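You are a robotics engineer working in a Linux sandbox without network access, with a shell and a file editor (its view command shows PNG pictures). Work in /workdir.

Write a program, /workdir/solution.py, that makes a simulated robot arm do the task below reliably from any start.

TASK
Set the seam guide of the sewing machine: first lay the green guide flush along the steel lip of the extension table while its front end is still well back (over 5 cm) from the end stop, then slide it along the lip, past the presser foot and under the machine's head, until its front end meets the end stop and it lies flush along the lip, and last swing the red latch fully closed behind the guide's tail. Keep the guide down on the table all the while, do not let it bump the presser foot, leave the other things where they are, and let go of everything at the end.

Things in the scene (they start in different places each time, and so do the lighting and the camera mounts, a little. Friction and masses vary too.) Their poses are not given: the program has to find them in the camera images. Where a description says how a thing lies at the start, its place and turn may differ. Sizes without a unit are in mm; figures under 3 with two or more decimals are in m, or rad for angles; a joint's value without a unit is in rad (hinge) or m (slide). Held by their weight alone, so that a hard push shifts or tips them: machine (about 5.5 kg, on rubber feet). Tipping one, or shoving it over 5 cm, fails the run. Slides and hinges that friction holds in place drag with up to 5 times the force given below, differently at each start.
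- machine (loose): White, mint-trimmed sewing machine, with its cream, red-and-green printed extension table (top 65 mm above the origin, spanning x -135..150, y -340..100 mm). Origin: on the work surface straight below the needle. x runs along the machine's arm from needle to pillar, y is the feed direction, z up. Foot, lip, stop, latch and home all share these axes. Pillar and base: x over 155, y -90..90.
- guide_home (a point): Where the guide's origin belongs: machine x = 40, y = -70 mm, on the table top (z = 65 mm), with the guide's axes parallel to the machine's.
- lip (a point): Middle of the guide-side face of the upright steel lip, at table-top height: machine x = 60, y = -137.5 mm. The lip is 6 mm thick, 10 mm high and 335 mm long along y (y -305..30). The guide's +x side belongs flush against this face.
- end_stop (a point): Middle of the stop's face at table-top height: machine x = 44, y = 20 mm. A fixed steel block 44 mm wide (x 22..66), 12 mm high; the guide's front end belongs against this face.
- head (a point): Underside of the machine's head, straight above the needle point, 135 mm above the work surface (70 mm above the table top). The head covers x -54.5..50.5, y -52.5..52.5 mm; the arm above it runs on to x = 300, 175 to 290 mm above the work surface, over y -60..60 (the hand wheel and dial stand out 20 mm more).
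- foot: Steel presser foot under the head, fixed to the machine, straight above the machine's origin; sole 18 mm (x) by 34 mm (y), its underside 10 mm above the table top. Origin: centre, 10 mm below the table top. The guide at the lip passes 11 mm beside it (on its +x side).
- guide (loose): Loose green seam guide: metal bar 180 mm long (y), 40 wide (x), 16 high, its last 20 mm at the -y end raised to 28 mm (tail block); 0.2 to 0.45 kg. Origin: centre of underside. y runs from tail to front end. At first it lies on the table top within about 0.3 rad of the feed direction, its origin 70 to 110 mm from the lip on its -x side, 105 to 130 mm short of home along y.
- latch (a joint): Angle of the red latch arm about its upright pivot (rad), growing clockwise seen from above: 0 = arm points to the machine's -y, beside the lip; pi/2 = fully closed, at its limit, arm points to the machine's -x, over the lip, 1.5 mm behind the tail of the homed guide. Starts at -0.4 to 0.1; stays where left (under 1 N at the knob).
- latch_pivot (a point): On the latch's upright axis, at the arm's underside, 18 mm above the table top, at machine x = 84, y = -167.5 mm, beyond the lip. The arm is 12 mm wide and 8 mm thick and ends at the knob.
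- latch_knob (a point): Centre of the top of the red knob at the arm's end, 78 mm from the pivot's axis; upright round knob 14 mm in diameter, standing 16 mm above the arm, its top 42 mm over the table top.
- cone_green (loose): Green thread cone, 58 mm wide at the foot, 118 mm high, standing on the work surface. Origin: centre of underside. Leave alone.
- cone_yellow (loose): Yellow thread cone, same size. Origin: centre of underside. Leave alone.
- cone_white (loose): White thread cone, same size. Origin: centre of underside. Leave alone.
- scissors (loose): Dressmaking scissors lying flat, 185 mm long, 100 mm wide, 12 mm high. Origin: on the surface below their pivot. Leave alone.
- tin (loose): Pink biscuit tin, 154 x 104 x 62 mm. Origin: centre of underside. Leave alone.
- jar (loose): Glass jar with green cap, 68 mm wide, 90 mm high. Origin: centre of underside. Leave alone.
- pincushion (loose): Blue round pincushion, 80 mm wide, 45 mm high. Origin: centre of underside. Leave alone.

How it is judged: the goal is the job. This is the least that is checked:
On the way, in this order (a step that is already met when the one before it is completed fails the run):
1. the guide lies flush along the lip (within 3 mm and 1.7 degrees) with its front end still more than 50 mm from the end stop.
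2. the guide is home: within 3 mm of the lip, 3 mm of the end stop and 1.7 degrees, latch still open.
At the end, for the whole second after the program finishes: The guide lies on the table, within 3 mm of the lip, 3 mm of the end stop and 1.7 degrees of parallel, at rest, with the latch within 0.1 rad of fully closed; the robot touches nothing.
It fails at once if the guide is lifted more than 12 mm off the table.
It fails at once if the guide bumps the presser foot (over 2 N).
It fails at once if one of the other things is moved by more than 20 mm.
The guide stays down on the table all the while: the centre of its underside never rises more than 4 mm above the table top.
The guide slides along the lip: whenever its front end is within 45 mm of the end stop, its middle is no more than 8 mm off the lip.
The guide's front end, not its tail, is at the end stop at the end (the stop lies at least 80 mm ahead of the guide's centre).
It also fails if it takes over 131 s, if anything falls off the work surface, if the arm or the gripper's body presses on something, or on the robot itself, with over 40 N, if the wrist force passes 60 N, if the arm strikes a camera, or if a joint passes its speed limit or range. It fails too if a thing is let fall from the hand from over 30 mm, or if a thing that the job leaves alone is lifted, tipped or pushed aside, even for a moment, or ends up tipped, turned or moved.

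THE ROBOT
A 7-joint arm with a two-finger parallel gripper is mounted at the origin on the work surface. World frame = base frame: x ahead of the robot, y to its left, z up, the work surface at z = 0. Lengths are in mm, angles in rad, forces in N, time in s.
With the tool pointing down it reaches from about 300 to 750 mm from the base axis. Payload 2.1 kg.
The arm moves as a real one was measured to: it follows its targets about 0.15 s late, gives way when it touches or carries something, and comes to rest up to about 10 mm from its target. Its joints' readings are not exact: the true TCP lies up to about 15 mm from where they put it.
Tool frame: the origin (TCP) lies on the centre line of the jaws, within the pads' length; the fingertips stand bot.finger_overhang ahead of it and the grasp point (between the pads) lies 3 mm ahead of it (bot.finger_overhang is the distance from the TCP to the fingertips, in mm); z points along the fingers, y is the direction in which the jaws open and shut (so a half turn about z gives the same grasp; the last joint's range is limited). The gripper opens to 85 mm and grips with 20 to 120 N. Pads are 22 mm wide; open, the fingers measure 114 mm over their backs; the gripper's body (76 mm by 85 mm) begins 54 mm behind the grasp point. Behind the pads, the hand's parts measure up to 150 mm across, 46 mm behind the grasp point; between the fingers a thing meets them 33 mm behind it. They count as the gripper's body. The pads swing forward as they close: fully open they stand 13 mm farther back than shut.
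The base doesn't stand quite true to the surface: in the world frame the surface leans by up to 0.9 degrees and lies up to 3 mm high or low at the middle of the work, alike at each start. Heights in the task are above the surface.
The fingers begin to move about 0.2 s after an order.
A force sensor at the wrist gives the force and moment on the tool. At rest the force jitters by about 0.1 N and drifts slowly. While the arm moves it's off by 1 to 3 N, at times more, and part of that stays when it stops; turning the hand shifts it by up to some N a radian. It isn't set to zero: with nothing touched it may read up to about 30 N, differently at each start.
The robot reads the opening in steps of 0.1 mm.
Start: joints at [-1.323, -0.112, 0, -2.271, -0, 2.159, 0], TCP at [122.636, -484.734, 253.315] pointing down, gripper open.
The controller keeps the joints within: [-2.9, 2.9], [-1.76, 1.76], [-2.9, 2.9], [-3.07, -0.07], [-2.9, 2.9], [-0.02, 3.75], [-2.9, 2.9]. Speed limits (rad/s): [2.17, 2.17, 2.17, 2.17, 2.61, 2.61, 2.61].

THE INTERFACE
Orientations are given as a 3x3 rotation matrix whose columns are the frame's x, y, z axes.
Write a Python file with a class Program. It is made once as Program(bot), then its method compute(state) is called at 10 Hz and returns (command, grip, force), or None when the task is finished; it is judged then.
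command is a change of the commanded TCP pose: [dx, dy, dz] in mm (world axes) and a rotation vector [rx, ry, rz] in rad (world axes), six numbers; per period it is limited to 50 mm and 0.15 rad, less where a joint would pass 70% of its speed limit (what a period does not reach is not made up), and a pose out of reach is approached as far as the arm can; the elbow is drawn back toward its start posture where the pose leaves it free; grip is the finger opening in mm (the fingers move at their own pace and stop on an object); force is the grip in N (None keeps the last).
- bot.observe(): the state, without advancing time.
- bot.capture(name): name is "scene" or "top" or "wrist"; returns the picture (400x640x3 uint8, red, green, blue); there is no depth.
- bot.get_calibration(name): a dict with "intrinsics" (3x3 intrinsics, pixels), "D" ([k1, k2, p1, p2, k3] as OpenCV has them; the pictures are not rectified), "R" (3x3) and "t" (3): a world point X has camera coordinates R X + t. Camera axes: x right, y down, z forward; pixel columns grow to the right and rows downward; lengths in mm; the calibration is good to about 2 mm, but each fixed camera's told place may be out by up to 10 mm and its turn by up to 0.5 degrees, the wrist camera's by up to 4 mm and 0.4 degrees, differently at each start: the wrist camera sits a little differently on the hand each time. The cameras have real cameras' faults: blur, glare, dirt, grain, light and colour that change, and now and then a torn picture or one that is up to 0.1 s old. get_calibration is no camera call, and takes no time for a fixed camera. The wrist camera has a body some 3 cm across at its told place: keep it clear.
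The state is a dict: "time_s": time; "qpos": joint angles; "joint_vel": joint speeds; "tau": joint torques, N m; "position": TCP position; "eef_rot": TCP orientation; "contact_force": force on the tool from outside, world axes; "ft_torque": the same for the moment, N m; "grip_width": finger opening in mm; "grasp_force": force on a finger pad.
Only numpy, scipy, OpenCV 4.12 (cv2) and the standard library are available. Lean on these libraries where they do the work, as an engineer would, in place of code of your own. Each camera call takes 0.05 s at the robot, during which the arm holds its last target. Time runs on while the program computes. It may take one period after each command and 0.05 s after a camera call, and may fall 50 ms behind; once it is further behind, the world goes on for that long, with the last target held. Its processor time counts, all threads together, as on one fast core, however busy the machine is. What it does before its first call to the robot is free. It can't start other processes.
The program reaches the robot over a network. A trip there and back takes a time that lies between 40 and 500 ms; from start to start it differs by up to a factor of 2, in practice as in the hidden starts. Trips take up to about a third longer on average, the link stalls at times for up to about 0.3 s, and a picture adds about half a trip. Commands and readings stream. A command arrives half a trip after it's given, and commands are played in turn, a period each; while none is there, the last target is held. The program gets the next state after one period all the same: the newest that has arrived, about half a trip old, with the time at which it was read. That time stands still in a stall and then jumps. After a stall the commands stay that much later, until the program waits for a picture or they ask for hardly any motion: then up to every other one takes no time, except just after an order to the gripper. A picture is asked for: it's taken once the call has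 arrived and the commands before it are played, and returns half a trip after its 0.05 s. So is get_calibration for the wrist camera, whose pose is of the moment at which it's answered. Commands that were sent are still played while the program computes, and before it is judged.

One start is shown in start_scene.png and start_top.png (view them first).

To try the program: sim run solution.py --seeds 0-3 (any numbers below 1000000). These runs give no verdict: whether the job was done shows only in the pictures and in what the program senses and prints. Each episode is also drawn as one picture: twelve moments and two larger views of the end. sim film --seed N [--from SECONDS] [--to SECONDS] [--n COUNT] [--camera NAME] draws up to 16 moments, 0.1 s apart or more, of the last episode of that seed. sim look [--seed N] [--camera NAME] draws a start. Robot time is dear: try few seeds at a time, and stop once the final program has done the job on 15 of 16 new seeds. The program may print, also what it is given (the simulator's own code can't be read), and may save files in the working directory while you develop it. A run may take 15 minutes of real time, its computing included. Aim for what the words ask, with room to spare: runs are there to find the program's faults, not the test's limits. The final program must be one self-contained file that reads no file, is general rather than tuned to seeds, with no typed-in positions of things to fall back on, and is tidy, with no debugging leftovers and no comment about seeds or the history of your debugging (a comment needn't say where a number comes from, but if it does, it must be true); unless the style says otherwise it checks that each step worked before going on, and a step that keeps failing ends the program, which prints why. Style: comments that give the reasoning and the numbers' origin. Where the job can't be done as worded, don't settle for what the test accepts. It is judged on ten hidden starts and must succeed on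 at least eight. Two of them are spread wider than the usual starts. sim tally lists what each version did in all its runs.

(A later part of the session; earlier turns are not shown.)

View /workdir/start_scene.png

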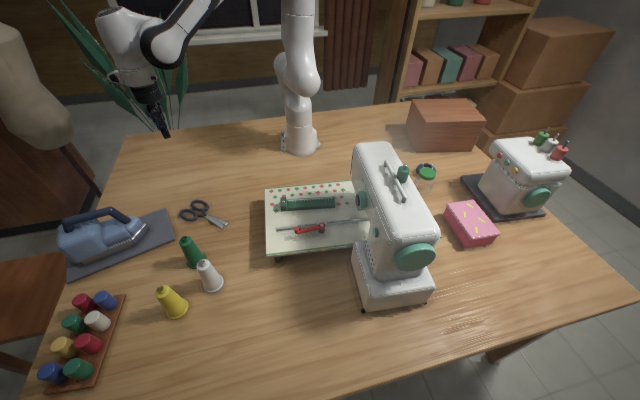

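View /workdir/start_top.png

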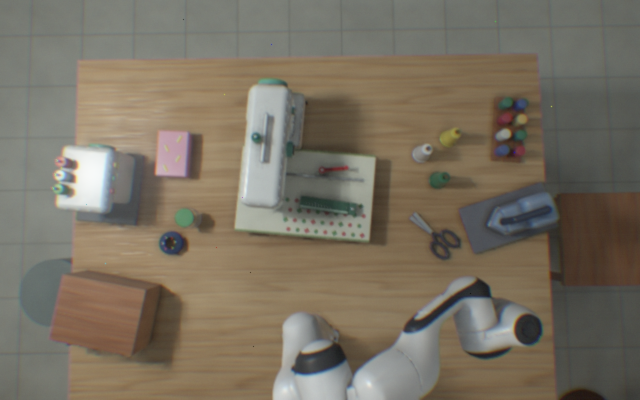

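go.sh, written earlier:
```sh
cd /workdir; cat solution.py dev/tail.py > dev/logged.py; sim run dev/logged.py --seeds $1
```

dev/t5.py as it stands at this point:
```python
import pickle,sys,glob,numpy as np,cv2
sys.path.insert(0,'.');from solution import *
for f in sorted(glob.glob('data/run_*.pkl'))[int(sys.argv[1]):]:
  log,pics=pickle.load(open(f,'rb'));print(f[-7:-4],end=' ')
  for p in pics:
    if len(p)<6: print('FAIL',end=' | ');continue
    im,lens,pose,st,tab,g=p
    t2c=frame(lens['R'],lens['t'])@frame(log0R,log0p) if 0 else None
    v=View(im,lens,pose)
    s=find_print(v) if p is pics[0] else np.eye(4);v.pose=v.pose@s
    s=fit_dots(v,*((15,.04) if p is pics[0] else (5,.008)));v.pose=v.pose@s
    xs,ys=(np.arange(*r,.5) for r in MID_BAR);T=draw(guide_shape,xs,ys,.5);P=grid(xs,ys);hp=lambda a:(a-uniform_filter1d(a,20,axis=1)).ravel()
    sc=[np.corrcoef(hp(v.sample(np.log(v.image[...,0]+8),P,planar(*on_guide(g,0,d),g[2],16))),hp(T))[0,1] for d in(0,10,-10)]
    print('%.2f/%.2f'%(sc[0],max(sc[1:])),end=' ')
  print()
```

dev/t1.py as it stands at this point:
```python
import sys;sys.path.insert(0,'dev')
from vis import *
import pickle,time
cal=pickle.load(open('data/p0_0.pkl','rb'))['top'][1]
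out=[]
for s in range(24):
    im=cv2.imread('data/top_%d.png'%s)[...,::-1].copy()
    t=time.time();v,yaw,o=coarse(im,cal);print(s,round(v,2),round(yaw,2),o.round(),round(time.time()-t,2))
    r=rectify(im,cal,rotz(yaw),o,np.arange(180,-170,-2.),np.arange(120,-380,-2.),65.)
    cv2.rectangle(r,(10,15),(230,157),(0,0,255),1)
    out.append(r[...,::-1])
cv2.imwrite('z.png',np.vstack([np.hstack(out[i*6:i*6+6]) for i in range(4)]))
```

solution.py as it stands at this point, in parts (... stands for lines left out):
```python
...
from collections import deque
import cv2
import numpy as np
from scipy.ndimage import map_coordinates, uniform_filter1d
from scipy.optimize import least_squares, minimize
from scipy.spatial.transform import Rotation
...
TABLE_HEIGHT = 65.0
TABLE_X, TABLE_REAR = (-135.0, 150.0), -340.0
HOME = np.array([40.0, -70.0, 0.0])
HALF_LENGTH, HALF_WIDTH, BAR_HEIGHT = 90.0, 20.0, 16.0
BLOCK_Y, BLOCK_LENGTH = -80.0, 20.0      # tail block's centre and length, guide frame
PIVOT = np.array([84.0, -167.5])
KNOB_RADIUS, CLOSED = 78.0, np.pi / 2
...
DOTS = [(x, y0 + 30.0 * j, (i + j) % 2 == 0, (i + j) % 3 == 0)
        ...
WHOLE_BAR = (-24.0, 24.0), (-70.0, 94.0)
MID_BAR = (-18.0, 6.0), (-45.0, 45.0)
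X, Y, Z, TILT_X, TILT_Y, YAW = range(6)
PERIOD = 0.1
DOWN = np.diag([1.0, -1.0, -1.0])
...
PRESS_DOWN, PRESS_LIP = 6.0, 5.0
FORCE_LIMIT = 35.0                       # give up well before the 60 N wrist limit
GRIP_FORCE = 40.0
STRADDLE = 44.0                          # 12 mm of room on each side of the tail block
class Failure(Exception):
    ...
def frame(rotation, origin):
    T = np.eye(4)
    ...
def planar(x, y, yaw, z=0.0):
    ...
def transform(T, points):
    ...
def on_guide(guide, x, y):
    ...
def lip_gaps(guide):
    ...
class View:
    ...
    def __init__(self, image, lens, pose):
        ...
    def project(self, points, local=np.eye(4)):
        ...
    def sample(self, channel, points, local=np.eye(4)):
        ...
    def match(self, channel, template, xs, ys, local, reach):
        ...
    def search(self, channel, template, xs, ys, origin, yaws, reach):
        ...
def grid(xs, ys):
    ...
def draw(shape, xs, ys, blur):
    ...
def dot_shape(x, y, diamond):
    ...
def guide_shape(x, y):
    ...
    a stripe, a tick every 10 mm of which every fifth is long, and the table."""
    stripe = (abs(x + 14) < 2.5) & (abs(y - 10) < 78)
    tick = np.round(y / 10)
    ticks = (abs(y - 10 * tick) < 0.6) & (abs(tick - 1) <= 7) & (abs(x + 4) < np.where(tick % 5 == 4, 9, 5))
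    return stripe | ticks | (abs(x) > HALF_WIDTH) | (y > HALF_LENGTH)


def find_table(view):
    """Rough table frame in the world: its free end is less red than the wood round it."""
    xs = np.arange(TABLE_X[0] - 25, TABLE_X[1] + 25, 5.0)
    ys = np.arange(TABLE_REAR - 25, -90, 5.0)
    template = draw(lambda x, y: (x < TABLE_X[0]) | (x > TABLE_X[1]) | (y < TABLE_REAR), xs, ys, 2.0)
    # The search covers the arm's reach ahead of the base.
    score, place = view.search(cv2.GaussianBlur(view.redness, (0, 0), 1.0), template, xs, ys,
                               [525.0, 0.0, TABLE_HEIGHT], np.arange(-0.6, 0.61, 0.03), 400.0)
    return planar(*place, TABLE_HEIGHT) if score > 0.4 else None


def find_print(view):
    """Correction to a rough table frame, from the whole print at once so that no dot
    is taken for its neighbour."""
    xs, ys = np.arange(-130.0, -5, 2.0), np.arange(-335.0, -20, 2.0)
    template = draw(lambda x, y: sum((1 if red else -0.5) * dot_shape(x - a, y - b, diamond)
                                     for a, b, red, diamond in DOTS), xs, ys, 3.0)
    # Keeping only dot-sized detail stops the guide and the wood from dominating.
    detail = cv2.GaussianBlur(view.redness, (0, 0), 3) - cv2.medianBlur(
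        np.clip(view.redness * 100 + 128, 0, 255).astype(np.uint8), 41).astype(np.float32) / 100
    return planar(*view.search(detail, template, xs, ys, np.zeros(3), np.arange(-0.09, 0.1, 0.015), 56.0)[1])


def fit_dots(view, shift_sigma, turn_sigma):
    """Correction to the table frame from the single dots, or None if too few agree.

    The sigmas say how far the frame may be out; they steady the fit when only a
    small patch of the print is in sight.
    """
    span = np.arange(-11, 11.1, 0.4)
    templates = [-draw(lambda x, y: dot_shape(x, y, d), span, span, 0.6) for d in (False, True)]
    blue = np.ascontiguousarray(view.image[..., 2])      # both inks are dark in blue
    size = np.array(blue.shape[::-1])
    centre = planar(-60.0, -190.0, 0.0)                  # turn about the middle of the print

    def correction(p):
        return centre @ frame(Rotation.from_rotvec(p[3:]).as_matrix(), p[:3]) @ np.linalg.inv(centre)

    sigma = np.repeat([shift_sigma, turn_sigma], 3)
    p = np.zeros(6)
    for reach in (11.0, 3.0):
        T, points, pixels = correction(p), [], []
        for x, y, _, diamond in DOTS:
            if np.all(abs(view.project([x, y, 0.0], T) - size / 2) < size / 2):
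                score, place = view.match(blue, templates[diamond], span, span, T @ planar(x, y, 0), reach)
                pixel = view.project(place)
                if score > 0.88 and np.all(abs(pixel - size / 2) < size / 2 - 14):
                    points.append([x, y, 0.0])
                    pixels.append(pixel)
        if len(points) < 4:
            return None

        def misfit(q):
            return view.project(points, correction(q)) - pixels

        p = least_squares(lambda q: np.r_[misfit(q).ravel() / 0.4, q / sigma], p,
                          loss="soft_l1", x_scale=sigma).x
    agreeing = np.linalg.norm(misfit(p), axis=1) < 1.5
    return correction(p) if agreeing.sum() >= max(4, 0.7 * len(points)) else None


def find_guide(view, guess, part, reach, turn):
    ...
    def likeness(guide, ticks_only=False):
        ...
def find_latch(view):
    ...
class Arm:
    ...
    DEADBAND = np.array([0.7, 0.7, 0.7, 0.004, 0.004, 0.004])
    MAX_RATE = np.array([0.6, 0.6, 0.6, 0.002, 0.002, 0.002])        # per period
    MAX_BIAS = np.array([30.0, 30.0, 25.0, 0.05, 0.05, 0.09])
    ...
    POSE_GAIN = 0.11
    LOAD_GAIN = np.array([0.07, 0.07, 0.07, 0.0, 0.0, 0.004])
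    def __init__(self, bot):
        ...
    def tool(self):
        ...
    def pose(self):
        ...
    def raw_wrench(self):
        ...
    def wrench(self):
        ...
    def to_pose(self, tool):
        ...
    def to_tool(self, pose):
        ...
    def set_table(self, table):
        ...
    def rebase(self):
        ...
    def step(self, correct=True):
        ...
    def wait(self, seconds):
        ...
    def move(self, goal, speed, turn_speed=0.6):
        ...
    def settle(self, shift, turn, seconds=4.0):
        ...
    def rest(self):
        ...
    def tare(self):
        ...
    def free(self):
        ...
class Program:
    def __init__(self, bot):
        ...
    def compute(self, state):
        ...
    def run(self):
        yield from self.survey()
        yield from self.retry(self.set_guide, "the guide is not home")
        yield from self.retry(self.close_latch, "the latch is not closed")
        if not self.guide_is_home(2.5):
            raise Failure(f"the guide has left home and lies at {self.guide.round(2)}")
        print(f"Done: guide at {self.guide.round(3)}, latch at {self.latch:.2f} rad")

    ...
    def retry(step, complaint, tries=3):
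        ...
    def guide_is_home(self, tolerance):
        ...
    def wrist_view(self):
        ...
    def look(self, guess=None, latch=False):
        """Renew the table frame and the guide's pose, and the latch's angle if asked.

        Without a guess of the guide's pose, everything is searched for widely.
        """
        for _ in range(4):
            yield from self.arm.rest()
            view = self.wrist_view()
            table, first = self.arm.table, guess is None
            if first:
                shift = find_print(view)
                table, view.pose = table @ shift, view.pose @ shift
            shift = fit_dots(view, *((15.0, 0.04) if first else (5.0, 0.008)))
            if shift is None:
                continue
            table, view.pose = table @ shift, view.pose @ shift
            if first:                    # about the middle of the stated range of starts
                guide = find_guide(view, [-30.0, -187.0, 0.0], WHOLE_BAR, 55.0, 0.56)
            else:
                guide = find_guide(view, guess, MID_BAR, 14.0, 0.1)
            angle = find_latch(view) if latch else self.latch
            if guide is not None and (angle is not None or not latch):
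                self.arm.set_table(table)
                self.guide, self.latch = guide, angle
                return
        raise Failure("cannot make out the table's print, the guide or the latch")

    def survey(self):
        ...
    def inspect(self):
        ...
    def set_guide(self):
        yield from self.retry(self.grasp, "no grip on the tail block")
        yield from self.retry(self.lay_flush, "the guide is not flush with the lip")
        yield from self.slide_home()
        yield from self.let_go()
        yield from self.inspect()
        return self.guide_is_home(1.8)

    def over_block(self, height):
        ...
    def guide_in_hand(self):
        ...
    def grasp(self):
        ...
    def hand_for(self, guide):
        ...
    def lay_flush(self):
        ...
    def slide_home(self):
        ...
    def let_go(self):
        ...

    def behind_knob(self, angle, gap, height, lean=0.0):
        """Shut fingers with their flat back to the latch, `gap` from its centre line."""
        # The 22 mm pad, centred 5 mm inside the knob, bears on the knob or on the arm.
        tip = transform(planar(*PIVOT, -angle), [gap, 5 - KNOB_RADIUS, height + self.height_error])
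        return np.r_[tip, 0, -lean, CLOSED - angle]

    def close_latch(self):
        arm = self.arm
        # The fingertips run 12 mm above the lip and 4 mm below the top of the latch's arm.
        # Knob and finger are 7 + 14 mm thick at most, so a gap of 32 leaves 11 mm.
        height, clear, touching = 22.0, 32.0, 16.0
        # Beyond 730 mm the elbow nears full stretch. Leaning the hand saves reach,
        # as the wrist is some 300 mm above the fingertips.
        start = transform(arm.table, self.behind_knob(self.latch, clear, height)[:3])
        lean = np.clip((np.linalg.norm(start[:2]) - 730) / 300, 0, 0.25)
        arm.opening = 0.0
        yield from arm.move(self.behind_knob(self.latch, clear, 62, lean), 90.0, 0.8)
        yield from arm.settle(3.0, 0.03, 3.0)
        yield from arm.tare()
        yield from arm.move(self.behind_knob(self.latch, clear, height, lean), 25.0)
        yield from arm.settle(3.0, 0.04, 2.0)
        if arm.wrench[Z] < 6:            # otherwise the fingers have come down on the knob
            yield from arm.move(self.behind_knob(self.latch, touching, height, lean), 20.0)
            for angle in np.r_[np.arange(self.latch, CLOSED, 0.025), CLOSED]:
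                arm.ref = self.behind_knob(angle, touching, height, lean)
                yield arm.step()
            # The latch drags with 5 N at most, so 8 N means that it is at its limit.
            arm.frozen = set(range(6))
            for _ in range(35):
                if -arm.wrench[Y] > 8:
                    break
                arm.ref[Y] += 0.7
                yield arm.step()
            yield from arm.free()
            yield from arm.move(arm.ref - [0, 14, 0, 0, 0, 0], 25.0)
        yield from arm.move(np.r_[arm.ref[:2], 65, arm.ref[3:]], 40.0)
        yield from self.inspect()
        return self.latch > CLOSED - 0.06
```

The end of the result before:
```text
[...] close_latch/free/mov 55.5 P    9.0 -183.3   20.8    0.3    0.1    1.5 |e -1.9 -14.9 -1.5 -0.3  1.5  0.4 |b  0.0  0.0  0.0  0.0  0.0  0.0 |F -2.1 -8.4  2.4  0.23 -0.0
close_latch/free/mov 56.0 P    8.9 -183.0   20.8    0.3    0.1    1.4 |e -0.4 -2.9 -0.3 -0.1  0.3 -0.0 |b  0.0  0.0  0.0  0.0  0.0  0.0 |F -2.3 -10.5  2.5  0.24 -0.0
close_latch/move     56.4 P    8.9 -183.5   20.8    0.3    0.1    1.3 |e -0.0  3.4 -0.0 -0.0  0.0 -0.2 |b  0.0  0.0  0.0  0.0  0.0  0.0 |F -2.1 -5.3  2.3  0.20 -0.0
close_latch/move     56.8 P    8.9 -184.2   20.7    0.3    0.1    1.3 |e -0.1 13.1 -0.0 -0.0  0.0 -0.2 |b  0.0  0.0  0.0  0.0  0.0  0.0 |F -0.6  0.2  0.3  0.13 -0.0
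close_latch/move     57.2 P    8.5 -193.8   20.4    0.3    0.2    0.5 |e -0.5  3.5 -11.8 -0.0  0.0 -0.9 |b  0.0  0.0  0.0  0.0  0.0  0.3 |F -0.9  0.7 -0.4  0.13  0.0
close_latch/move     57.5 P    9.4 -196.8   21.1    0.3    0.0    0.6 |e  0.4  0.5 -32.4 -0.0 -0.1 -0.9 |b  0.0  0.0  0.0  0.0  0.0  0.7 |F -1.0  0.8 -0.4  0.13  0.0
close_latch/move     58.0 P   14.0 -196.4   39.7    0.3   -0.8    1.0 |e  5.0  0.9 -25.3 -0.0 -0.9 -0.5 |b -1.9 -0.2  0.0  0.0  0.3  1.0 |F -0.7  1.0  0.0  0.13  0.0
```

```bash
cd /workdir; python3 - <<'E'
s=open('solution.py').read()
def rep(a,b):
    global s
    assert s.count(a)==1,a
    s=s.replace(a,b)
rep("WHOLE_BAR, 55.0, 0.56)","WHOLE_BAR, 60.0, 0.8)")
rep("np.arange(-0.09, 0.1, 0.015), 56.0)","np.arange(-0.09, 0.1, 0.015), 70.0)")
a=s.index('    def close_latch');
s=s[:a]+'''    def close_latch(self):
        arm = self.arm
        # The fingertips run level with the latch's arm (18 to 26 mm), high enough to
        # clear the 10 mm lip when joint friction lets them sag by 7 mm.
        # Knob and finger are 7 + 14 mm thick at most, so a gap of 32 leaves 11 mm.
        height, clear = 24.0, 32.0
        # Beyond 730 mm the elbow nears full stretch. Leaning the hand saves reach,
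        # as the wrist is some 300 mm above the fingertips.
        start = transform(arm.table, self.behind_knob(self.latch, clear, height)[:3])
        lean = np.clip((np.linalg.norm(start[:2]) - 730) / 300, 0, 0.25)
        arm.opening = 0.0
        yield from arm.move(self.behind_knob(self.latch, clear, 62, lean), 90.0, 0.8)
        yield from arm.settle(3.0, 0.03, 3.0)
        yield from arm.tare()
        yield from arm.move(self.behind_knob(self.latch, clear, height, lean), 25.0)
        yield from arm.settle(3.0, 0.04, 2.0)
        if arm.wrench[Z] < 6:            # otherwise the fingers have come down on the knob
            yield from self.swing(height, lean)
        yield from arm.move(np.r_[arm.ref[:2], 65, arm.ref[3:]], 40.0)
        yield from self.inspect()
        return self.latch > CLOSED - 0.06

    def swing(self, height, lean):
        """Push the latch round to its limit, turning the hand with it, and back away."""
        arm = self.arm
        touching = 16.0                  # the knob's radius and the finger near its tip
        yield from arm.move(self.behind_knob(self.latch, touching, height, lean), 20.0)
        # The latch drags with 5 N at most: 15 N on the way means that something has
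        # caught, and 8 N at the end that the latch is at its limit.
        for angle in np.r_[np.arange(self.latch, CLOSED, 0.025), CLOSED]:
            if np.linalg.norm(arm.wrench[:3]) > 15:
                break
            arm.ref = self.behind_knob(angle, touching, height, lean)
            yield arm.step()
        else:
            arm.frozen = set(range(6))
            for _ in range(35):
                if -arm.wrench[Y] > 8:
                    break
                arm.ref[Y] += 0.7
                yield arm.step()
        yield from arm.free()
        yield from arm.move(np.r_[along(arm.ref[[X, Y, YAW]], 0, -14), arm.ref[Z:]], 25.0)
'''
s=s.replace("on_guide(","along(")
rep('''def along(guide, x, y):
    """Table x, y of a point given in the guide's frame."""
    return transform(planar(*guide), [x, y, 0.0])[:2]''','''def along(place, x, y):
    """Table x, y of the point that lies at x, y in the frame of `place` = [x, y, yaw]."""
    return transform(planar(*place), [x, y, 0.0])[:2]''')
s=s.replace("along(","offset(")
rep('''        yield from self.slide_home()
''','''        print(f"Flush: gaps to the lip {lip_gaps(self.guide).round(1)} mm, "
              f"{HOME[1] - self.guide[1]:.0f} mm from the stop")
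        yield from self.slide_home()
''')
rep('''        print(f"Done: guide at {self.guide.round(3)}, latch at {self.latch:.2f} rad")''',
'''        print(f"Done: gaps to the lip {lip_gaps(self.guide).round(1)} mm, "
              f"{HOME[1] - self.guide[1]:.1f} mm from the stop, latch at {self.latch:.2f} rad")''')
open('solution.py','w').write(s)
E
sed -i 's/on_guide/offset/g' dev/t5.py
cat > dev/t6.py <<'E'
import pickle,sys,glob,numpy as np,cv2
sys.path.insert(0,'.');from solution import *
rng=np.random.default_rng(0);np.set_printoptions(precision=2,suppress=True)
for f in sorted(glob.glob('data/run_*.pkl'))[1:]:
  log,pics=pickle.load(open(f,'rb'));im,lens,pose,st,tab,g=pics[0]
  v=View(im,lens,pose);s=find_print(v);v.pose=v.pose@s;v.pose=v.pose@fit_dots(v,15,.04);true=v.pose;out=[]
  for k in range(8):
    c=planar(0,-200,0);d=c@frame(Rotation.from_rotvec(rng.uniform(-1,1,3)*[.05,.03,.06]).as_matrix(),rng.uniform(-1,1,3)*[45,45,12])@np.linalg.inv(c)
    gain=rng.uniform(.4,1.6);n=cv2.GaussianBlur(im.astype(np.float32),(0,0),rng.uniform(.3,1.2))*gain+rng.normal(0,4,im.shape)
    v=View(np.clip(n,0,255),lens,true@d);v.pose=v.pose@find_print(v);s=fit_dots(v,15,.04)
    if s is None: out.append('nodots');continue
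    v.pose=v.pose@s;G=find_guide(v,[-30,-187,0],WHOLE_BAR,60,.8)
    out.append('noguide' if G is None else '%.1f/%.2f'%(abs(G-g).max(),find_latch(v)))
  print(f,out)
E
python3 dev/t6.py
for s in $(seq 24 71); do f=$(sim look --seed $s --camera top | awk '{print $2}'); mv $f data/top_$s.png; done
cat > dev/t7.py <<'E'
import pickle,sys,numpy as np,cv2
sys.path.insert(0,'.');from solution import *
cal=pickle.load(open('data/p0_0.pkl','rb'))['top'][1];out=[]
for s in range(24,72):
    im=cv2.imread('data/top_%d.png'%s);v=View(im[...,::-1],cal,frame(cal['R'],cal['t']));T=find_table(v);print(s,T[:2,3].round(),round(T[1,0],2),end='; ')
    r=cv2.remap(im,v.project(grid(np.arange(180,-170,-2.5),np.arange(120,-380,-2.5)),T).astype(np.float32),None,1);cv2.rectangle(r,(8,12),(184,126),(0,0,255),1);out.append(r)
cv2.imwrite('z.png',np.vstack([np.hstack(out[i*8:i*8+8]) for i in range(6)]))
E
python3 dev/t7.py
```

View /workdir/z.png

```text
data/run_001.pkl ['0.1/-0.12', '0.1/-0.13', '0.2/-0.12', '0.1/-0.12', '0.1/-0.13', '0.1/-0.12', '0.0/-0.13', '0.1/-0.11']
data/run_002.pkl ['0.1/0.06', '0.1/0.06', '0.1/0.06', '0.1/0.06', '0.0/0.06', '0.1/0.06', '0.1/0.06', '0.1/0.06']
data/run_003.pkl ['0.1/-0.18', '0.1/-0.17', '0.1/-0.17', '0.0/-0.17', '0.0/-0.17', '0.0/-0.17', '0.0/-0.18', '0.1/-0.18']
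data/run_004.pkl ['0.1/-0.05', '0.2/-0.05', '0.1/-0.05', '0.2/-0.05', '0.2/-0.05', '0.1/-0.05', '0.1/-0.05', '0.2/-0.06']
data/run_005.pkl ['0.3/-0.42', '0.3/-0.41', '0.1/-0.40', '0.1/-0.40', '0.1/-0.40', '0.2/-0.41', '0.0/-0.40', '0.2/-0.42']
24 [472.  67.] -0.03; 25 [550. 150.] 0.0; 26 [435.  -3.] 0.03; 27 [533. 135.] -0.06; 28 [575. 230.] -0.15; 29 [538.  54.] -0.06; 30 [530. 170.] 0.03; 31 [515.  86.] -0.06; 32 [612.  57.] -0.03; 33 [605.  53.] -0.09; 34 [459. 183.] 0.03; 35 [526.  30.] 0.12; 36 [624. 149.] -0.06; 37 [488. 203.] 0.06; 38 [550. 180.] 0.0; 39 [538.  49.] -0.06; 40 [485.  45.] -0.12; 41 [505. 244.] 0.06; 42 [515. 185.] 0.0; 43 [443. 110.] 0.06; 44 [590. 129.] 0.12; 45 [465.   6.] 0.06; 46 [492.  84.] 0.03; 47 [488.  38.] -0.09; 48 [560.  55.] 0.0; 49 [518. 230.] 0.03; 50 [515. 165.] 0.09; 51 [563.  82.] -0.09; 52 [555. 122.] -0.12; 53 [587. 239.] 0.12; 54 [484. 194.] 0.03; 55 [619.  92.] -0.09; 56 [470. 167.] 0.06; 57 [576.  33.] -0.03; 58 [ 304. -505.] 0.35; 59 [487. 117.] -0.06; 60 [495. 163.] 0.09; 61 [460. 163.] 0.03; 62 [596. 176.] -0.06; 63 [515. 155.] 0.0; 64 [504. 136.] -0.03; 65 [504. 218.] -0.09; 66 [601. 132.] 0.03; 67 [446.  17.] -0.09; 68 [499. 179.] 0.06; 69 [551. 136.] 0.03; 70 [555. 108.] 0.09; 71 [544. 186.] 0.03;
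```

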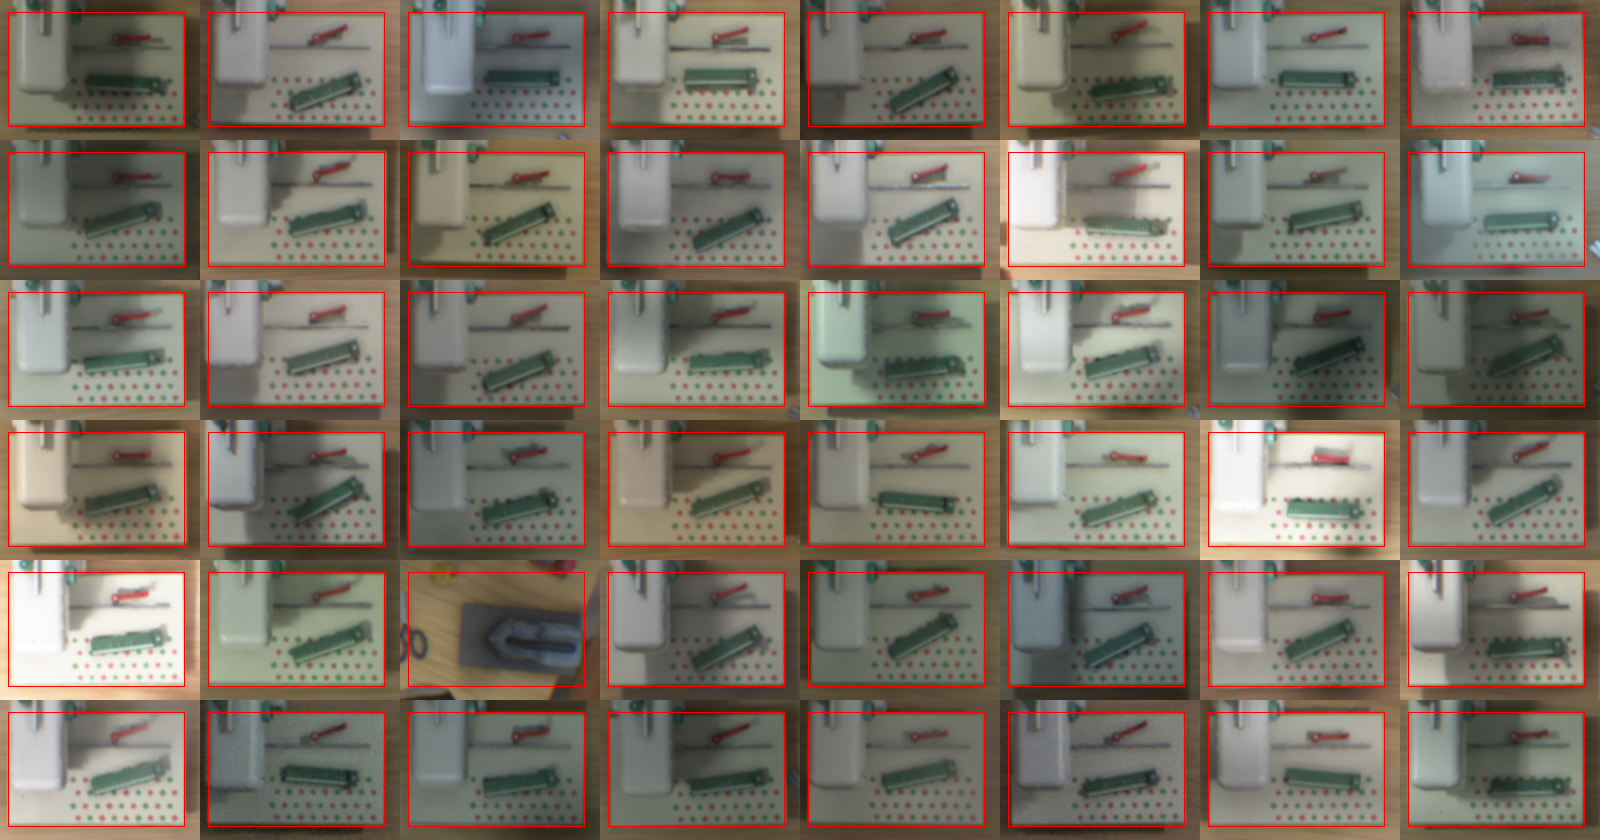

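```bash
cd /workdir; python3 - <<'E'
s=open('solution.py').read()
a=s.index('def find_table');b=s.index('def fit_dots')
s=s[:a]+'''def print_shape(x, y):
    """The print's redness: red marks stand out about twice as much as green ones."""
    return sum((1 if red else -0.5) * dot_shape(x - a, y - b, diamond) for a, b, red, diamond in DOTS)


def dot_detail(redness, dot_pixels):
    """Redness at the scale of the dots only, so that the guide and the wood count little."""
    levels = np.clip(redness * 100 + 128, 0, 255).astype(np.uint8)
    ground = (cv2.medianBlur(levels, 2 * dot_pixels + 5).astype(np.float32) - 128) / 100
    return cv2.GaussianBlur(redness, (0, 0), dot_pixels / 6) - ground


def find_table(view):
    """Rough table frame in the world, or None.

    The table's free end is less red than the wood round it. So is the iron's mat,
    but that has no print; the two cues are matched together as two channels.
    """
    xs = np.arange(TABLE_X[0] - 25, TABLE_X[1] + 25, 5.0)
    ys = np.arange(TABLE_REAR - 25, -50, 5.0)
    outline = draw(lambda x, y: (x < TABLE_X[0]) | (x > TABLE_X[1]) | (y < TABLE_REAR), xs, ys, 2.0)
    # The weights give both cues a like share of the contrast.
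    template = np.dstack([outline, 4 * draw(print_shape, xs, ys, 3.0)])
    channels = np.dstack([cv2.GaussianBlur(view.redness, (0, 0), 1.0), 3 * dot_detail(view.redness, 4)])
    # The search covers the arm's reach ahead of the base.
    score, place = view.search(channels, template, xs, ys, [525.0, 0.0, TABLE_HEIGHT],
                               np.arange(-0.6, 0.61, 0.03), 400.0)
    return planar(*place, TABLE_HEIGHT) if score > 0.3 else None


def find_print(view):
    """Correction to a rough table frame, from the whole print at once so that no dot
    is taken for its neighbour."""
    xs, ys = np.arange(-130.0, -5, 2.0), np.arange(-335.0, -20, 2.0)
    _, place = view.search(dot_detail(view.redness, 18), draw(print_shape, xs, ys, 3.0), xs, ys,
                           np.zeros(3), np.arange(-0.09, 0.1, 0.015), 70.0)
    return planar(*place)


'''+s[b:]
open('solution.py','w').write(s)
E
cat > dev/t8.py <<'E'
import pickle,sys,numpy as np,cv2,time
sys.path.insert(0,'.');import solution as S;from solution import *
cal=pickle.load(open('data/p0_0.pkl','rb'))['top'][1];out=[]
maps=[];mt=cv2.matchTemplate
def rec(*a): m=mt(*a);maps.append(m);return m
cv2.matchTemplate=rec
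for s in range(72):
    maps.clear();t=time.process_time()
    im=cv2.imread('data/top_%d.png'%s);v=View(im[...,::-1],cal,frame(cal['R'],cal['t']));T=find_table(v);t=time.process_time()-t
    best=max(m.max() for m in maps);other=0
    for m,yaw in zip(maps,np.arange(-.6,.61,.03)):
        g=np.arange(-400,401,5.);P=transform(planar(525,0,yaw),grid(g,g)+[0,-200,0]);c=transform(T,[0,-200,0])
        other=max(other,m[np.linalg.norm(P[...,:2]-c[:2],axis=-1)>80].max())
    print('%d %.2f/%.2f'%(s,best,other),end='; ')
    r=cv2.remap(im,v.project(grid(np.arange(180,-170,-3),np.arange(120,-380,-3)),T).astype(np.float32),None,1);cv2.rectangle(r,(7,10),(153,105),(0,0,255),1);out.append(r)
print(t)
cv2.imwrite('z.png',np.vstack([np.hstack(out[i*9:i*9+9]) for i in range(8)]))
E
python3 dev/t8.py; python3 dev/t6.py
```

View /workdir/z.png

```text
0 0.46/0.31; 1 0.45/0.31; 2 0.47/0.29; 3 0.53/0.33; 4 0.52/0.34; 5 0.49/0.29; 6 0.49/0.31; 7 0.55/0.37; 8 0.48/0.32; 9 0.53/0.35; 10 0.46/0.30; 11 0.54/0.32; 12 0.47/0.29; 13 0.47/0.31; 14 0.50/0.29; 15 0.53/0.35; 16 0.48/0.30; 17 0.45/0.28; 18 0.53/0.35; 19 0.53/0.35; 20 0.51/0.31; 21 0.54/0.35; 22 0.51/0.34; 23 0.59/0.38; 24 0.43/0.28; 25 0.50/0.32; 26 0.46/0.29; 27 0.50/0.32; 28 0.48/0.30; 29 0.47/0.31; 30 0.50/0.33; 31 0.49/0.31; 32 0.48/0.30; 33 0.45/0.30; 34 0.49/0.33; 35 0.49/0.32; 36 0.55/0.40; 37 0.43/0.31; 38 0.64/0.44; 39 0.45/0.29; 40 0.44/0.28; 41 0.57/0.38; 42 0.54/0.35; 43 0.47/0.29; 44 0.48/0.31; 45 0.47/0.29; 46 0.48/0.31; 47 0.58/0.32; 48 0.49/0.33; 49 0.54/0.36; 50 0.51/0.33; 51 0.49/0.29; 52 0.45/0.28; 53 0.51/0.34; 54 0.46/0.30; 55 0.49/0.33; 56 0.46/0.33; 57 0.48/0.30; 58 0.44/0.27; 59 0.46/0.30; 60 0.51/0.34; 61 0.56/0.39; 62 0.52/0.37; 63 0.48/0.31; 64 0.57/0.38; 65 0.50/0.32; 66 0.47/0.35; 67 0.46/0.32; 68 0.58/0.40; 69 0.48/0.33; 70 0.49/0.32; 71 0.50/0.31; 0.5914457730000038
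data/run_001.pkl ['0.1/-0.12', '0.1/-0.13', '0.2/-0.12', '0.1/-0.12', '0.1/-0.13', '0.1/-0.12', '0.0/-0.13', '0.1/-0.11']
data/run_002.pkl ['0.1/0.06', '0.1/0.06', '0.1/0.06', '0.1/0.06', '0.0/0.06', '0.1/0.06', '0.1/0.06', '0.1/0.06']
data/run_003.pkl ['0.1/-0.18', '0.1/-0.17', '0.1/-0.17', '0.0/-0.17', '0.0/-0.17', '0.0/-0.17', '0.0/-0.18', '0.1/-0.18']
data/run_004.pkl ['0.1/-0.05', '0.2/-0.05', '0.1/-0.05', '0.2/-0.05', '0.2/-0.05', '0.1/-0.05', '0.1/-0.05', '0.2/-0.06']
data/run_005.pkl ['0.3/-0.42', '0.3/-0.41', '0.1/-0.40', '0.1/-0.40', '0.1/-0.40', '0.2/-0.41', '0.0/-0.40', '0.2/-0.42']
```

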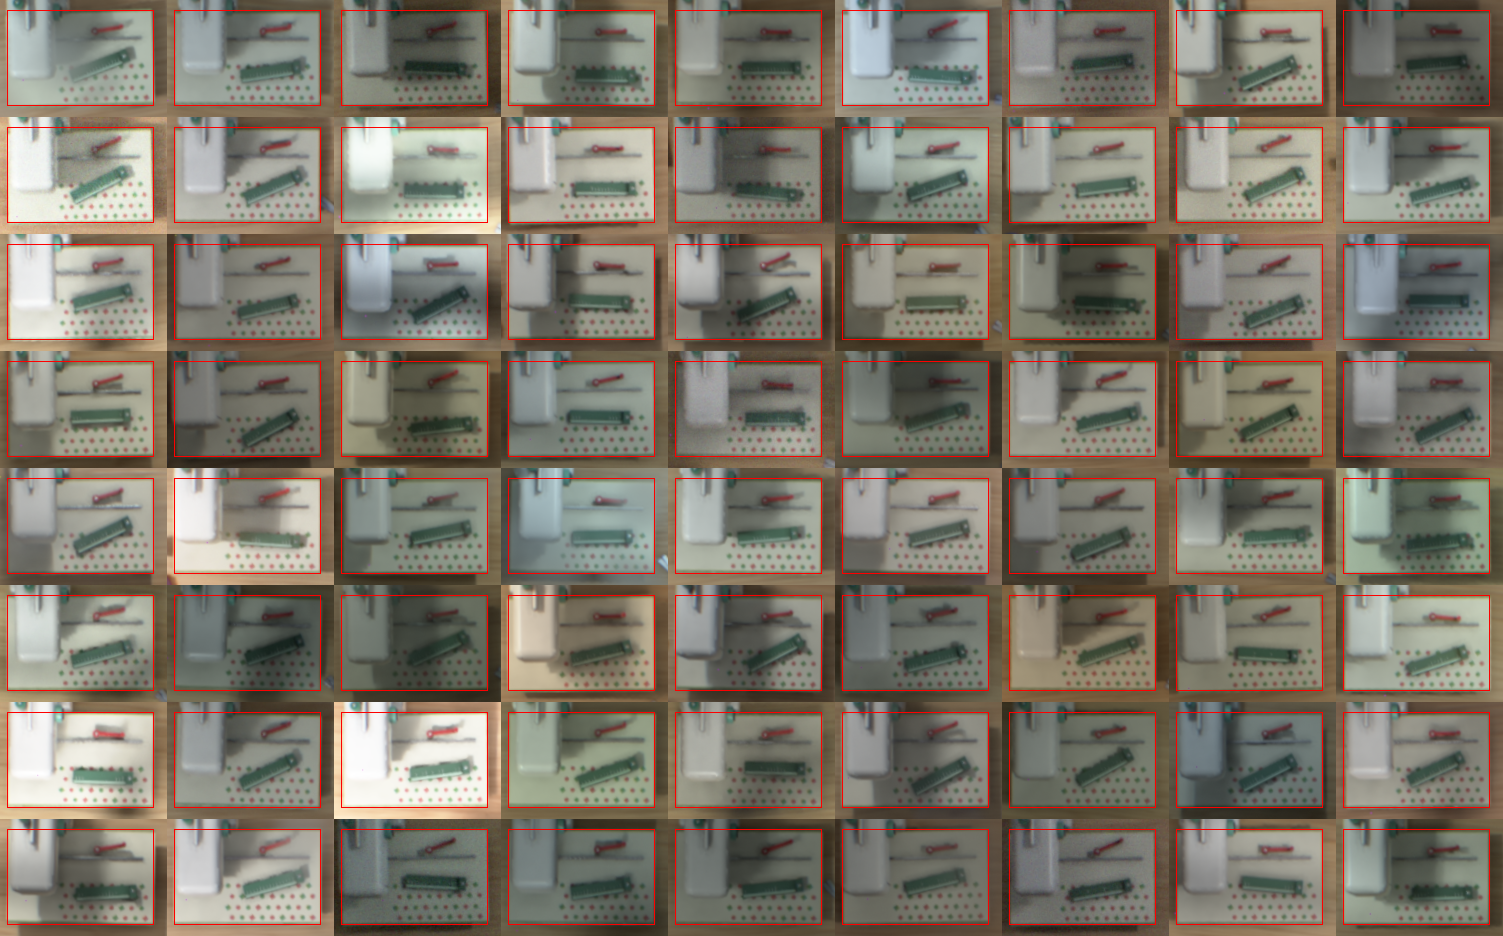

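```bash
cd /workdir; bash dev/go.sh 56,48,26,36 | cut -c1-170; python3 dev/audit.py 6; python3 dev/t5.py 6
```

```text
seed 56: ran (59.27 s, 1.5 s of it while the program computed)
  peaks (forces smoothed over 0.04 s; joint_speed as a share of its limit): {'wrist_N': 16.99, 'joint_speed': 0.46}
  printed:
    5.4 look x1 guide [ -28.807 -193.822    0.117] gaps [58.5 79.4] latch -0.12 inhand [39.391 57.655 -0.093] herr 0.0 tab [463.5 156.1  61.6] [-1.51  0.73  1.49]
    9.2 look x1 guide [ -28.66  -193.831    0.116] gaps [58.4 79.2] latch -0.12 inhand [ 0.83  -1.275 -0.011] herr 0.0 tab [464.3 157.7  60. ] [-1.72  0.61  1.65]
    16.8 look x1 guide [ -25.09  -195.417    0.127] gaps [53.8 76.7] latch -0.12 inhand [-0.366 -0.701 -0.008] herr 1.4 tab [463.8 158.9  60.4] [-1.44  0.69  1.79]
    22.1 look x1 guide [  39.723 -196.233    0.002] gaps [0.1 0.5] latch -0.12 inhand [ 0.188 -0.581 -0.015] herr 1.4 tab [464.6 159.4  60.7] [-1.49  0.54  1.66]
    Flush: gaps to the lip [0.1 0.5] mm, 126 mm from the stop
    31.5 look x1 guide [ 39.763 -69.41    0.   ] gaps [0.2 0.3] latch -0.12 inhand [ 0.265 -0.568 -0.015] herr 1.4 tab [463.4 160.3  62. ] [-1.57  0.31  1.64]
    36.7 look x1 guide [ 39.707 -69.621   0.003] gaps [0.  0.6] latch -0.11 inhand [-14.984 -39.298  -0.002] herr 1.4 tab [464.3 157.1  61.5] [-1.73  0.2   1.45]
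    57.7 look x1 guide [ 39.678 -69.653  -0.001] gaps [0.4 0.2] latch 1.58 inhand [-15.588 -42.822   0.019] herr 1.4 tab [464.2 157.1  61.7] [-1.71  0.17  1.45]
    Done: gaps to the lip [0.4 0.2] mm, -0.3 mm from the stop, latch at 1.58 rad
    /workdir/data/run_007.pkl
seed 48: ran (59.5 s, 1.47 s of it while the program computed)
  peaks (forces smoothed over 0.04 s; joint_speed as a share of its limit): {'wrist_N': 17.45, 'joint_speed': 0.46}
  printed:
    5.0 look x1 guide [ -23.997 -178.241    0.217] gaps [45.1 83.8] latch -0.02 inhand [44.541 45.907 -0.191] herr 0.0 tab [542.1  58.6  60.4] [-2.13  0.21  1.01]
    9.8 look x1 guide [ -24.078 -178.272    0.212] gaps [45.6 83.5] latch -0.02 inhand [-1.928 -3.2    0.001] herr 0.0 tab [543.5  60.6  60.1] [-2.13  0.41  1.27]
    18.5 look x1 guide [ -19.355 -182.326    0.215] gaps [40.6 79.1] latch -0.02 inhand [-0.893  2.968 -0.002] herr 1.3 tab [543.4  61.8  59.9] [-2.07  0.67  1.31]
    23.7 look x1 guide [  40.245 -183.834   -0.002] gaps [-0.1 -0.4] latch -0.02 inhand [ 0.183  2.872 -0.011] herr 1.3 tab [542.5  62.9  59.4] [-2.25  0.65  1.33]
    Flush: gaps to the lip [-0.1 -0.4] mm, 114 mm from the stop
    32.2 look x1 guide [ 40.169 -69.64   -0.003] gaps [ 0.1 -0.5] latch -0.02 inhand [ 0.49   3.036 -0.013] herr 1.3 tab [541.8  63.6  62.7] [-1.93  0.57  1.31]
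    37.3 look x1 guide [ 40.069 -69.74   -0.004] gaps [ 0.3 -0.4] latch -0.02 inhand [-15.12  -39.343   0.005] herr 1.3 tab [542.2  60.1  61.7] [-2.08  0.42  1.08]
    58.0 look x1 guide [ 40.066 -69.715  -0.002] gaps [ 0.1 -0.2] latch 1.57 inhand [-15.511 -40.865   0.023] herr 1.3 tab [542.2  60.1  61.6] [-2.11  0.37  1.1 ]
    Done: gaps to the lip [ 0.1 -0.2] mm, -0.3 mm from the stop, latch at 1.57 rad
    /workdir/data/run_006.pkl
seed 26: ran (58.85 s, 1.43 s of it while the program computed)
  peaks (forces smoothed over 0.04 s; joint_speed as a share of its limit): {'wrist_N': 16.69, 'joint_speed': 0.44}
  printed:
    5.6 look x1 guide [ -17.914 -186.441    0.003] gaps [57.6 58.2] latch -0.13 inhand [ 4.311 66.216 -0.003] herr 0.0 tab [434.4  -3.4  65.5] [-1.95  0.47  1.17]
    9.0 look x1 guide [ -17.777 -186.192    0.001] gaps [57.7 57.9] latch -0.13 inhand [-0.979 -0.902 -0.001] herr 0.0 tab [435.5  -1.4  63.7] [-1.99  0.49  1.34]
    16.8 look x1 guide [ -14.946 -191.045    0.006] gaps [54.4 55.4] latch -0.13 inhand [-0.637  1.523  0.002] herr -0.8 tab [435.5  -0.1  63.9] [-1.9   0.59  1.43]
    22.0 look x1 guide [  39.431 -192.379   -0.   ] gaps [0.6 0.6] latch -0.13 inhand [-0.027  1.801 -0.005] herr -0.8 tab [435.9   0.4  64.1] [-2.02  0.29  1.4 ]
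    Flush: gaps to the lip [0.6 0.6] mm, 122 mm from the stop
    31.0 look x1 guide [ 39.765 -69.811  -0.002] gaps [0.4 0. ] latch -0.13 inhand [ 0.055  1.638 -0.007] herr -0.8 tab [434.5   1.5  66.3] [-1.82  0.19  1.43]
    36.3 look x1 guide [ 39.731 -69.971  -0.003] gaps [0.5 0. ] latch -0.12 inhand [-15.971 -38.616   0.005] herr -0.8 tab [435.1  -2.2  65.3] [-2.1   0.32  1.21]
    57.3 look x1 guide [ 39.785 -69.809  -0.001] gaps [0.3 0.1] latch 1.57 inhand [-14.765 -40.451   0.015] herr -0.8 tab [435.1  -2.1  65.5] [-1.93  0.31  1.21]
    Done: gaps to the lip [0.3 0.1] mm, -0.2 mm from the stop, latch at 1.57 rad
    /workdir/data/run_008.pkl
seed 36: ran (65.33 s, 1.55 s of it while the program computed)
  peaks (forces smoothed over 0.04 s; joint_speed as a share of its limit): {'wrist_N': 16.25, 'joint_speed': 0.44}
  printed:
    6.1 look x1 guide [ -22.611 -187.172    0.426] gaps [ 27.2 101.6] latch -0.25 inhand [25.435 53.846 -0.419] herr 0.0 tab [613.9 127.2  58.5] [-2.19  0.41 -2.85]
    11.1 look x1 guide [ -22.52  -186.96     0.427] gaps [ 27.  101.6] latch -0.25 inhand [ 1.563 -5.611 -0.001] herr 0.0 tab [613.8 130.2  57.7] [-2.09  0.36 -2.6 ]
    20.0 look x1 guide [ -19.892 -186.44     0.439] gaps [ 23.6 100. ] latch -0.25 inhand [ 0.217 -0.496 -0.014] herr 2.5 tab [613.1 131.7  58.2] [-1.99  0.42 -2.45]
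    26.3 look x1 guide [  40.191 -187.036    0.005] gaps [-0.6  0.3] latch -0.25 inhand [ 0.714 -0.397 -0.023] herr 2.5 tab [614.3 131.9  60.2] [-1.54  0.26 -2.66]
    Flush: gaps to the lip [-0.6  0.3] mm, 117 mm from the stop
    35.4 look x1 guide [ 40.005 -69.803   0.001] gaps [-0.1  0.1] latch -0.25 inhand [ 0.686 -0.388 -0.018] herr 2.5 tab [613.8 132.8  60.8] [-2.07  0.04 -2.72]
    42.0 look x2 guide [ 40.104 -70.14    0.001] gaps [-0.2  0. ] latch -0.23 inhand [-13.613 -37.145  -0.002] herr 2.5 tab [613.9 129.2  60.4] [-2.03  0.09 -2.82]
    63.7 look x1 guide [ 39.994 -70.12    0.002] gaps [-0.2  0.2] latch 1.58 inhand [-16.769 -38.966   0.017] herr 2.5 tab [613.9 129.2  60.3] [-2.06  0.21 -2.83]
    Done: gaps to the lip [-0.2  0.2] mm, 0.1 mm from the stop, latch at 1.58 rad
    /workdir/data/run_009.pkl
seed 26 drawn, picture: /workdir/pics/film_12_26.png
seed 36 drawn, picture: /workdir/pics/film_12_36.png
seed 48 drawn, picture: /workdir/pics/film_12_48.png
seed 56 drawn, picture: /workdir/pics/film_12_56.png
4 run
006 0.93/0.86 0.88/0.79 0.84/0.75 0.93/0.83 0.91/0.82 0.87/0.84 0.87/0.83 
007 0.95/0.88 0.98/0.88 0.98/0.90 0.99/0.90 0.96/0.88 0.93/0.86 0.93/0.85 
008 0.95/0.88 0.98/0.90 0.98/0.90 0.99/0.91 0.96/0.88 0.95/0.87 0.95/0.88 
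009 0.95/0.88 0.98/0.88 0.99/0.89 0.97/0.86 0.97/0.87 FAIL | 0.92/0.86 0.90/0.86 
Traceback (most recent call last):
  File "/workdir/dev/audit.py", line 9, in <module>
    lat=np.array([np.r_[l[4],l[5]] for l in log if l[0]=='close_latch']);r=np.linalg.norm(lat[:,:2]-PIVOT,axis=1)
                                                                                          ~~~^^^^^^
IndexError: too many indices for array: array is 1-dimensional, but 2 were indexed
```

```bash
cd /workdir; sed -i "s/l\[0\]=='close_latch'/l[0] in('close_latch','close_latch\/swing')/" dev/audit.py; python3 dev/audit.py 6; python3 -c "
import pickle,cv2,numpy as np
a=pickle.load(open('data/run_009.pkl','rb'))[1];b=pickle.load(open('data/run_006.pkl','rb'))[1]
cv2.imwrite('z.png',np.vstack([np.hstack([a[5][0],a[6][0]]),np.hstack([b[4][0],b[5][0]])])[...,::-1])"
```

View /workdir/z.png

```text
006 Fz 3.3..12.3 pitch up 0.6 lipF 4.3..11.1 Mz 0.24..0.46 dx 1.0 dyaw 0.2 Fy 8.5 lift [0.1 0.2 0.2] | latch z 19..26 r 73..81 F 8 q4 -1.62 q7 -1.83
007 Fz 1.7..13.7 pitch up 0.0 lipF 3.1..9.8 Mz 0.36..0.48 dx 1.3 dyaw 0.1 Fy 8.9 lift [0.1 0.1 0.1] | latch z 18..26 r 77..80 F 8 q4 -2.02 q7 -1.80
008 Fz 1.5..12.9 pitch up 0.3 lipF 3.1..10.3 Mz 0.27..0.48 dx 1.3 dyaw 0.2 Fy 9.8 lift [0.1 0.0 0.1] | latch z 16..25 r 73..81 F 8 q4 -1.97 q7 -2.07
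009 Fz 3.1..11.7 pitch up 0.1 lipF 3.4..10.0 Mz 0.38..0.53 dx 1.0 dyaw 0.2 Fy 9.4 lift [ 0.0 -0.1  0.0] | latch z 20..27 r 75..81 F 8 q4 -1.37 q7 -1.86
```

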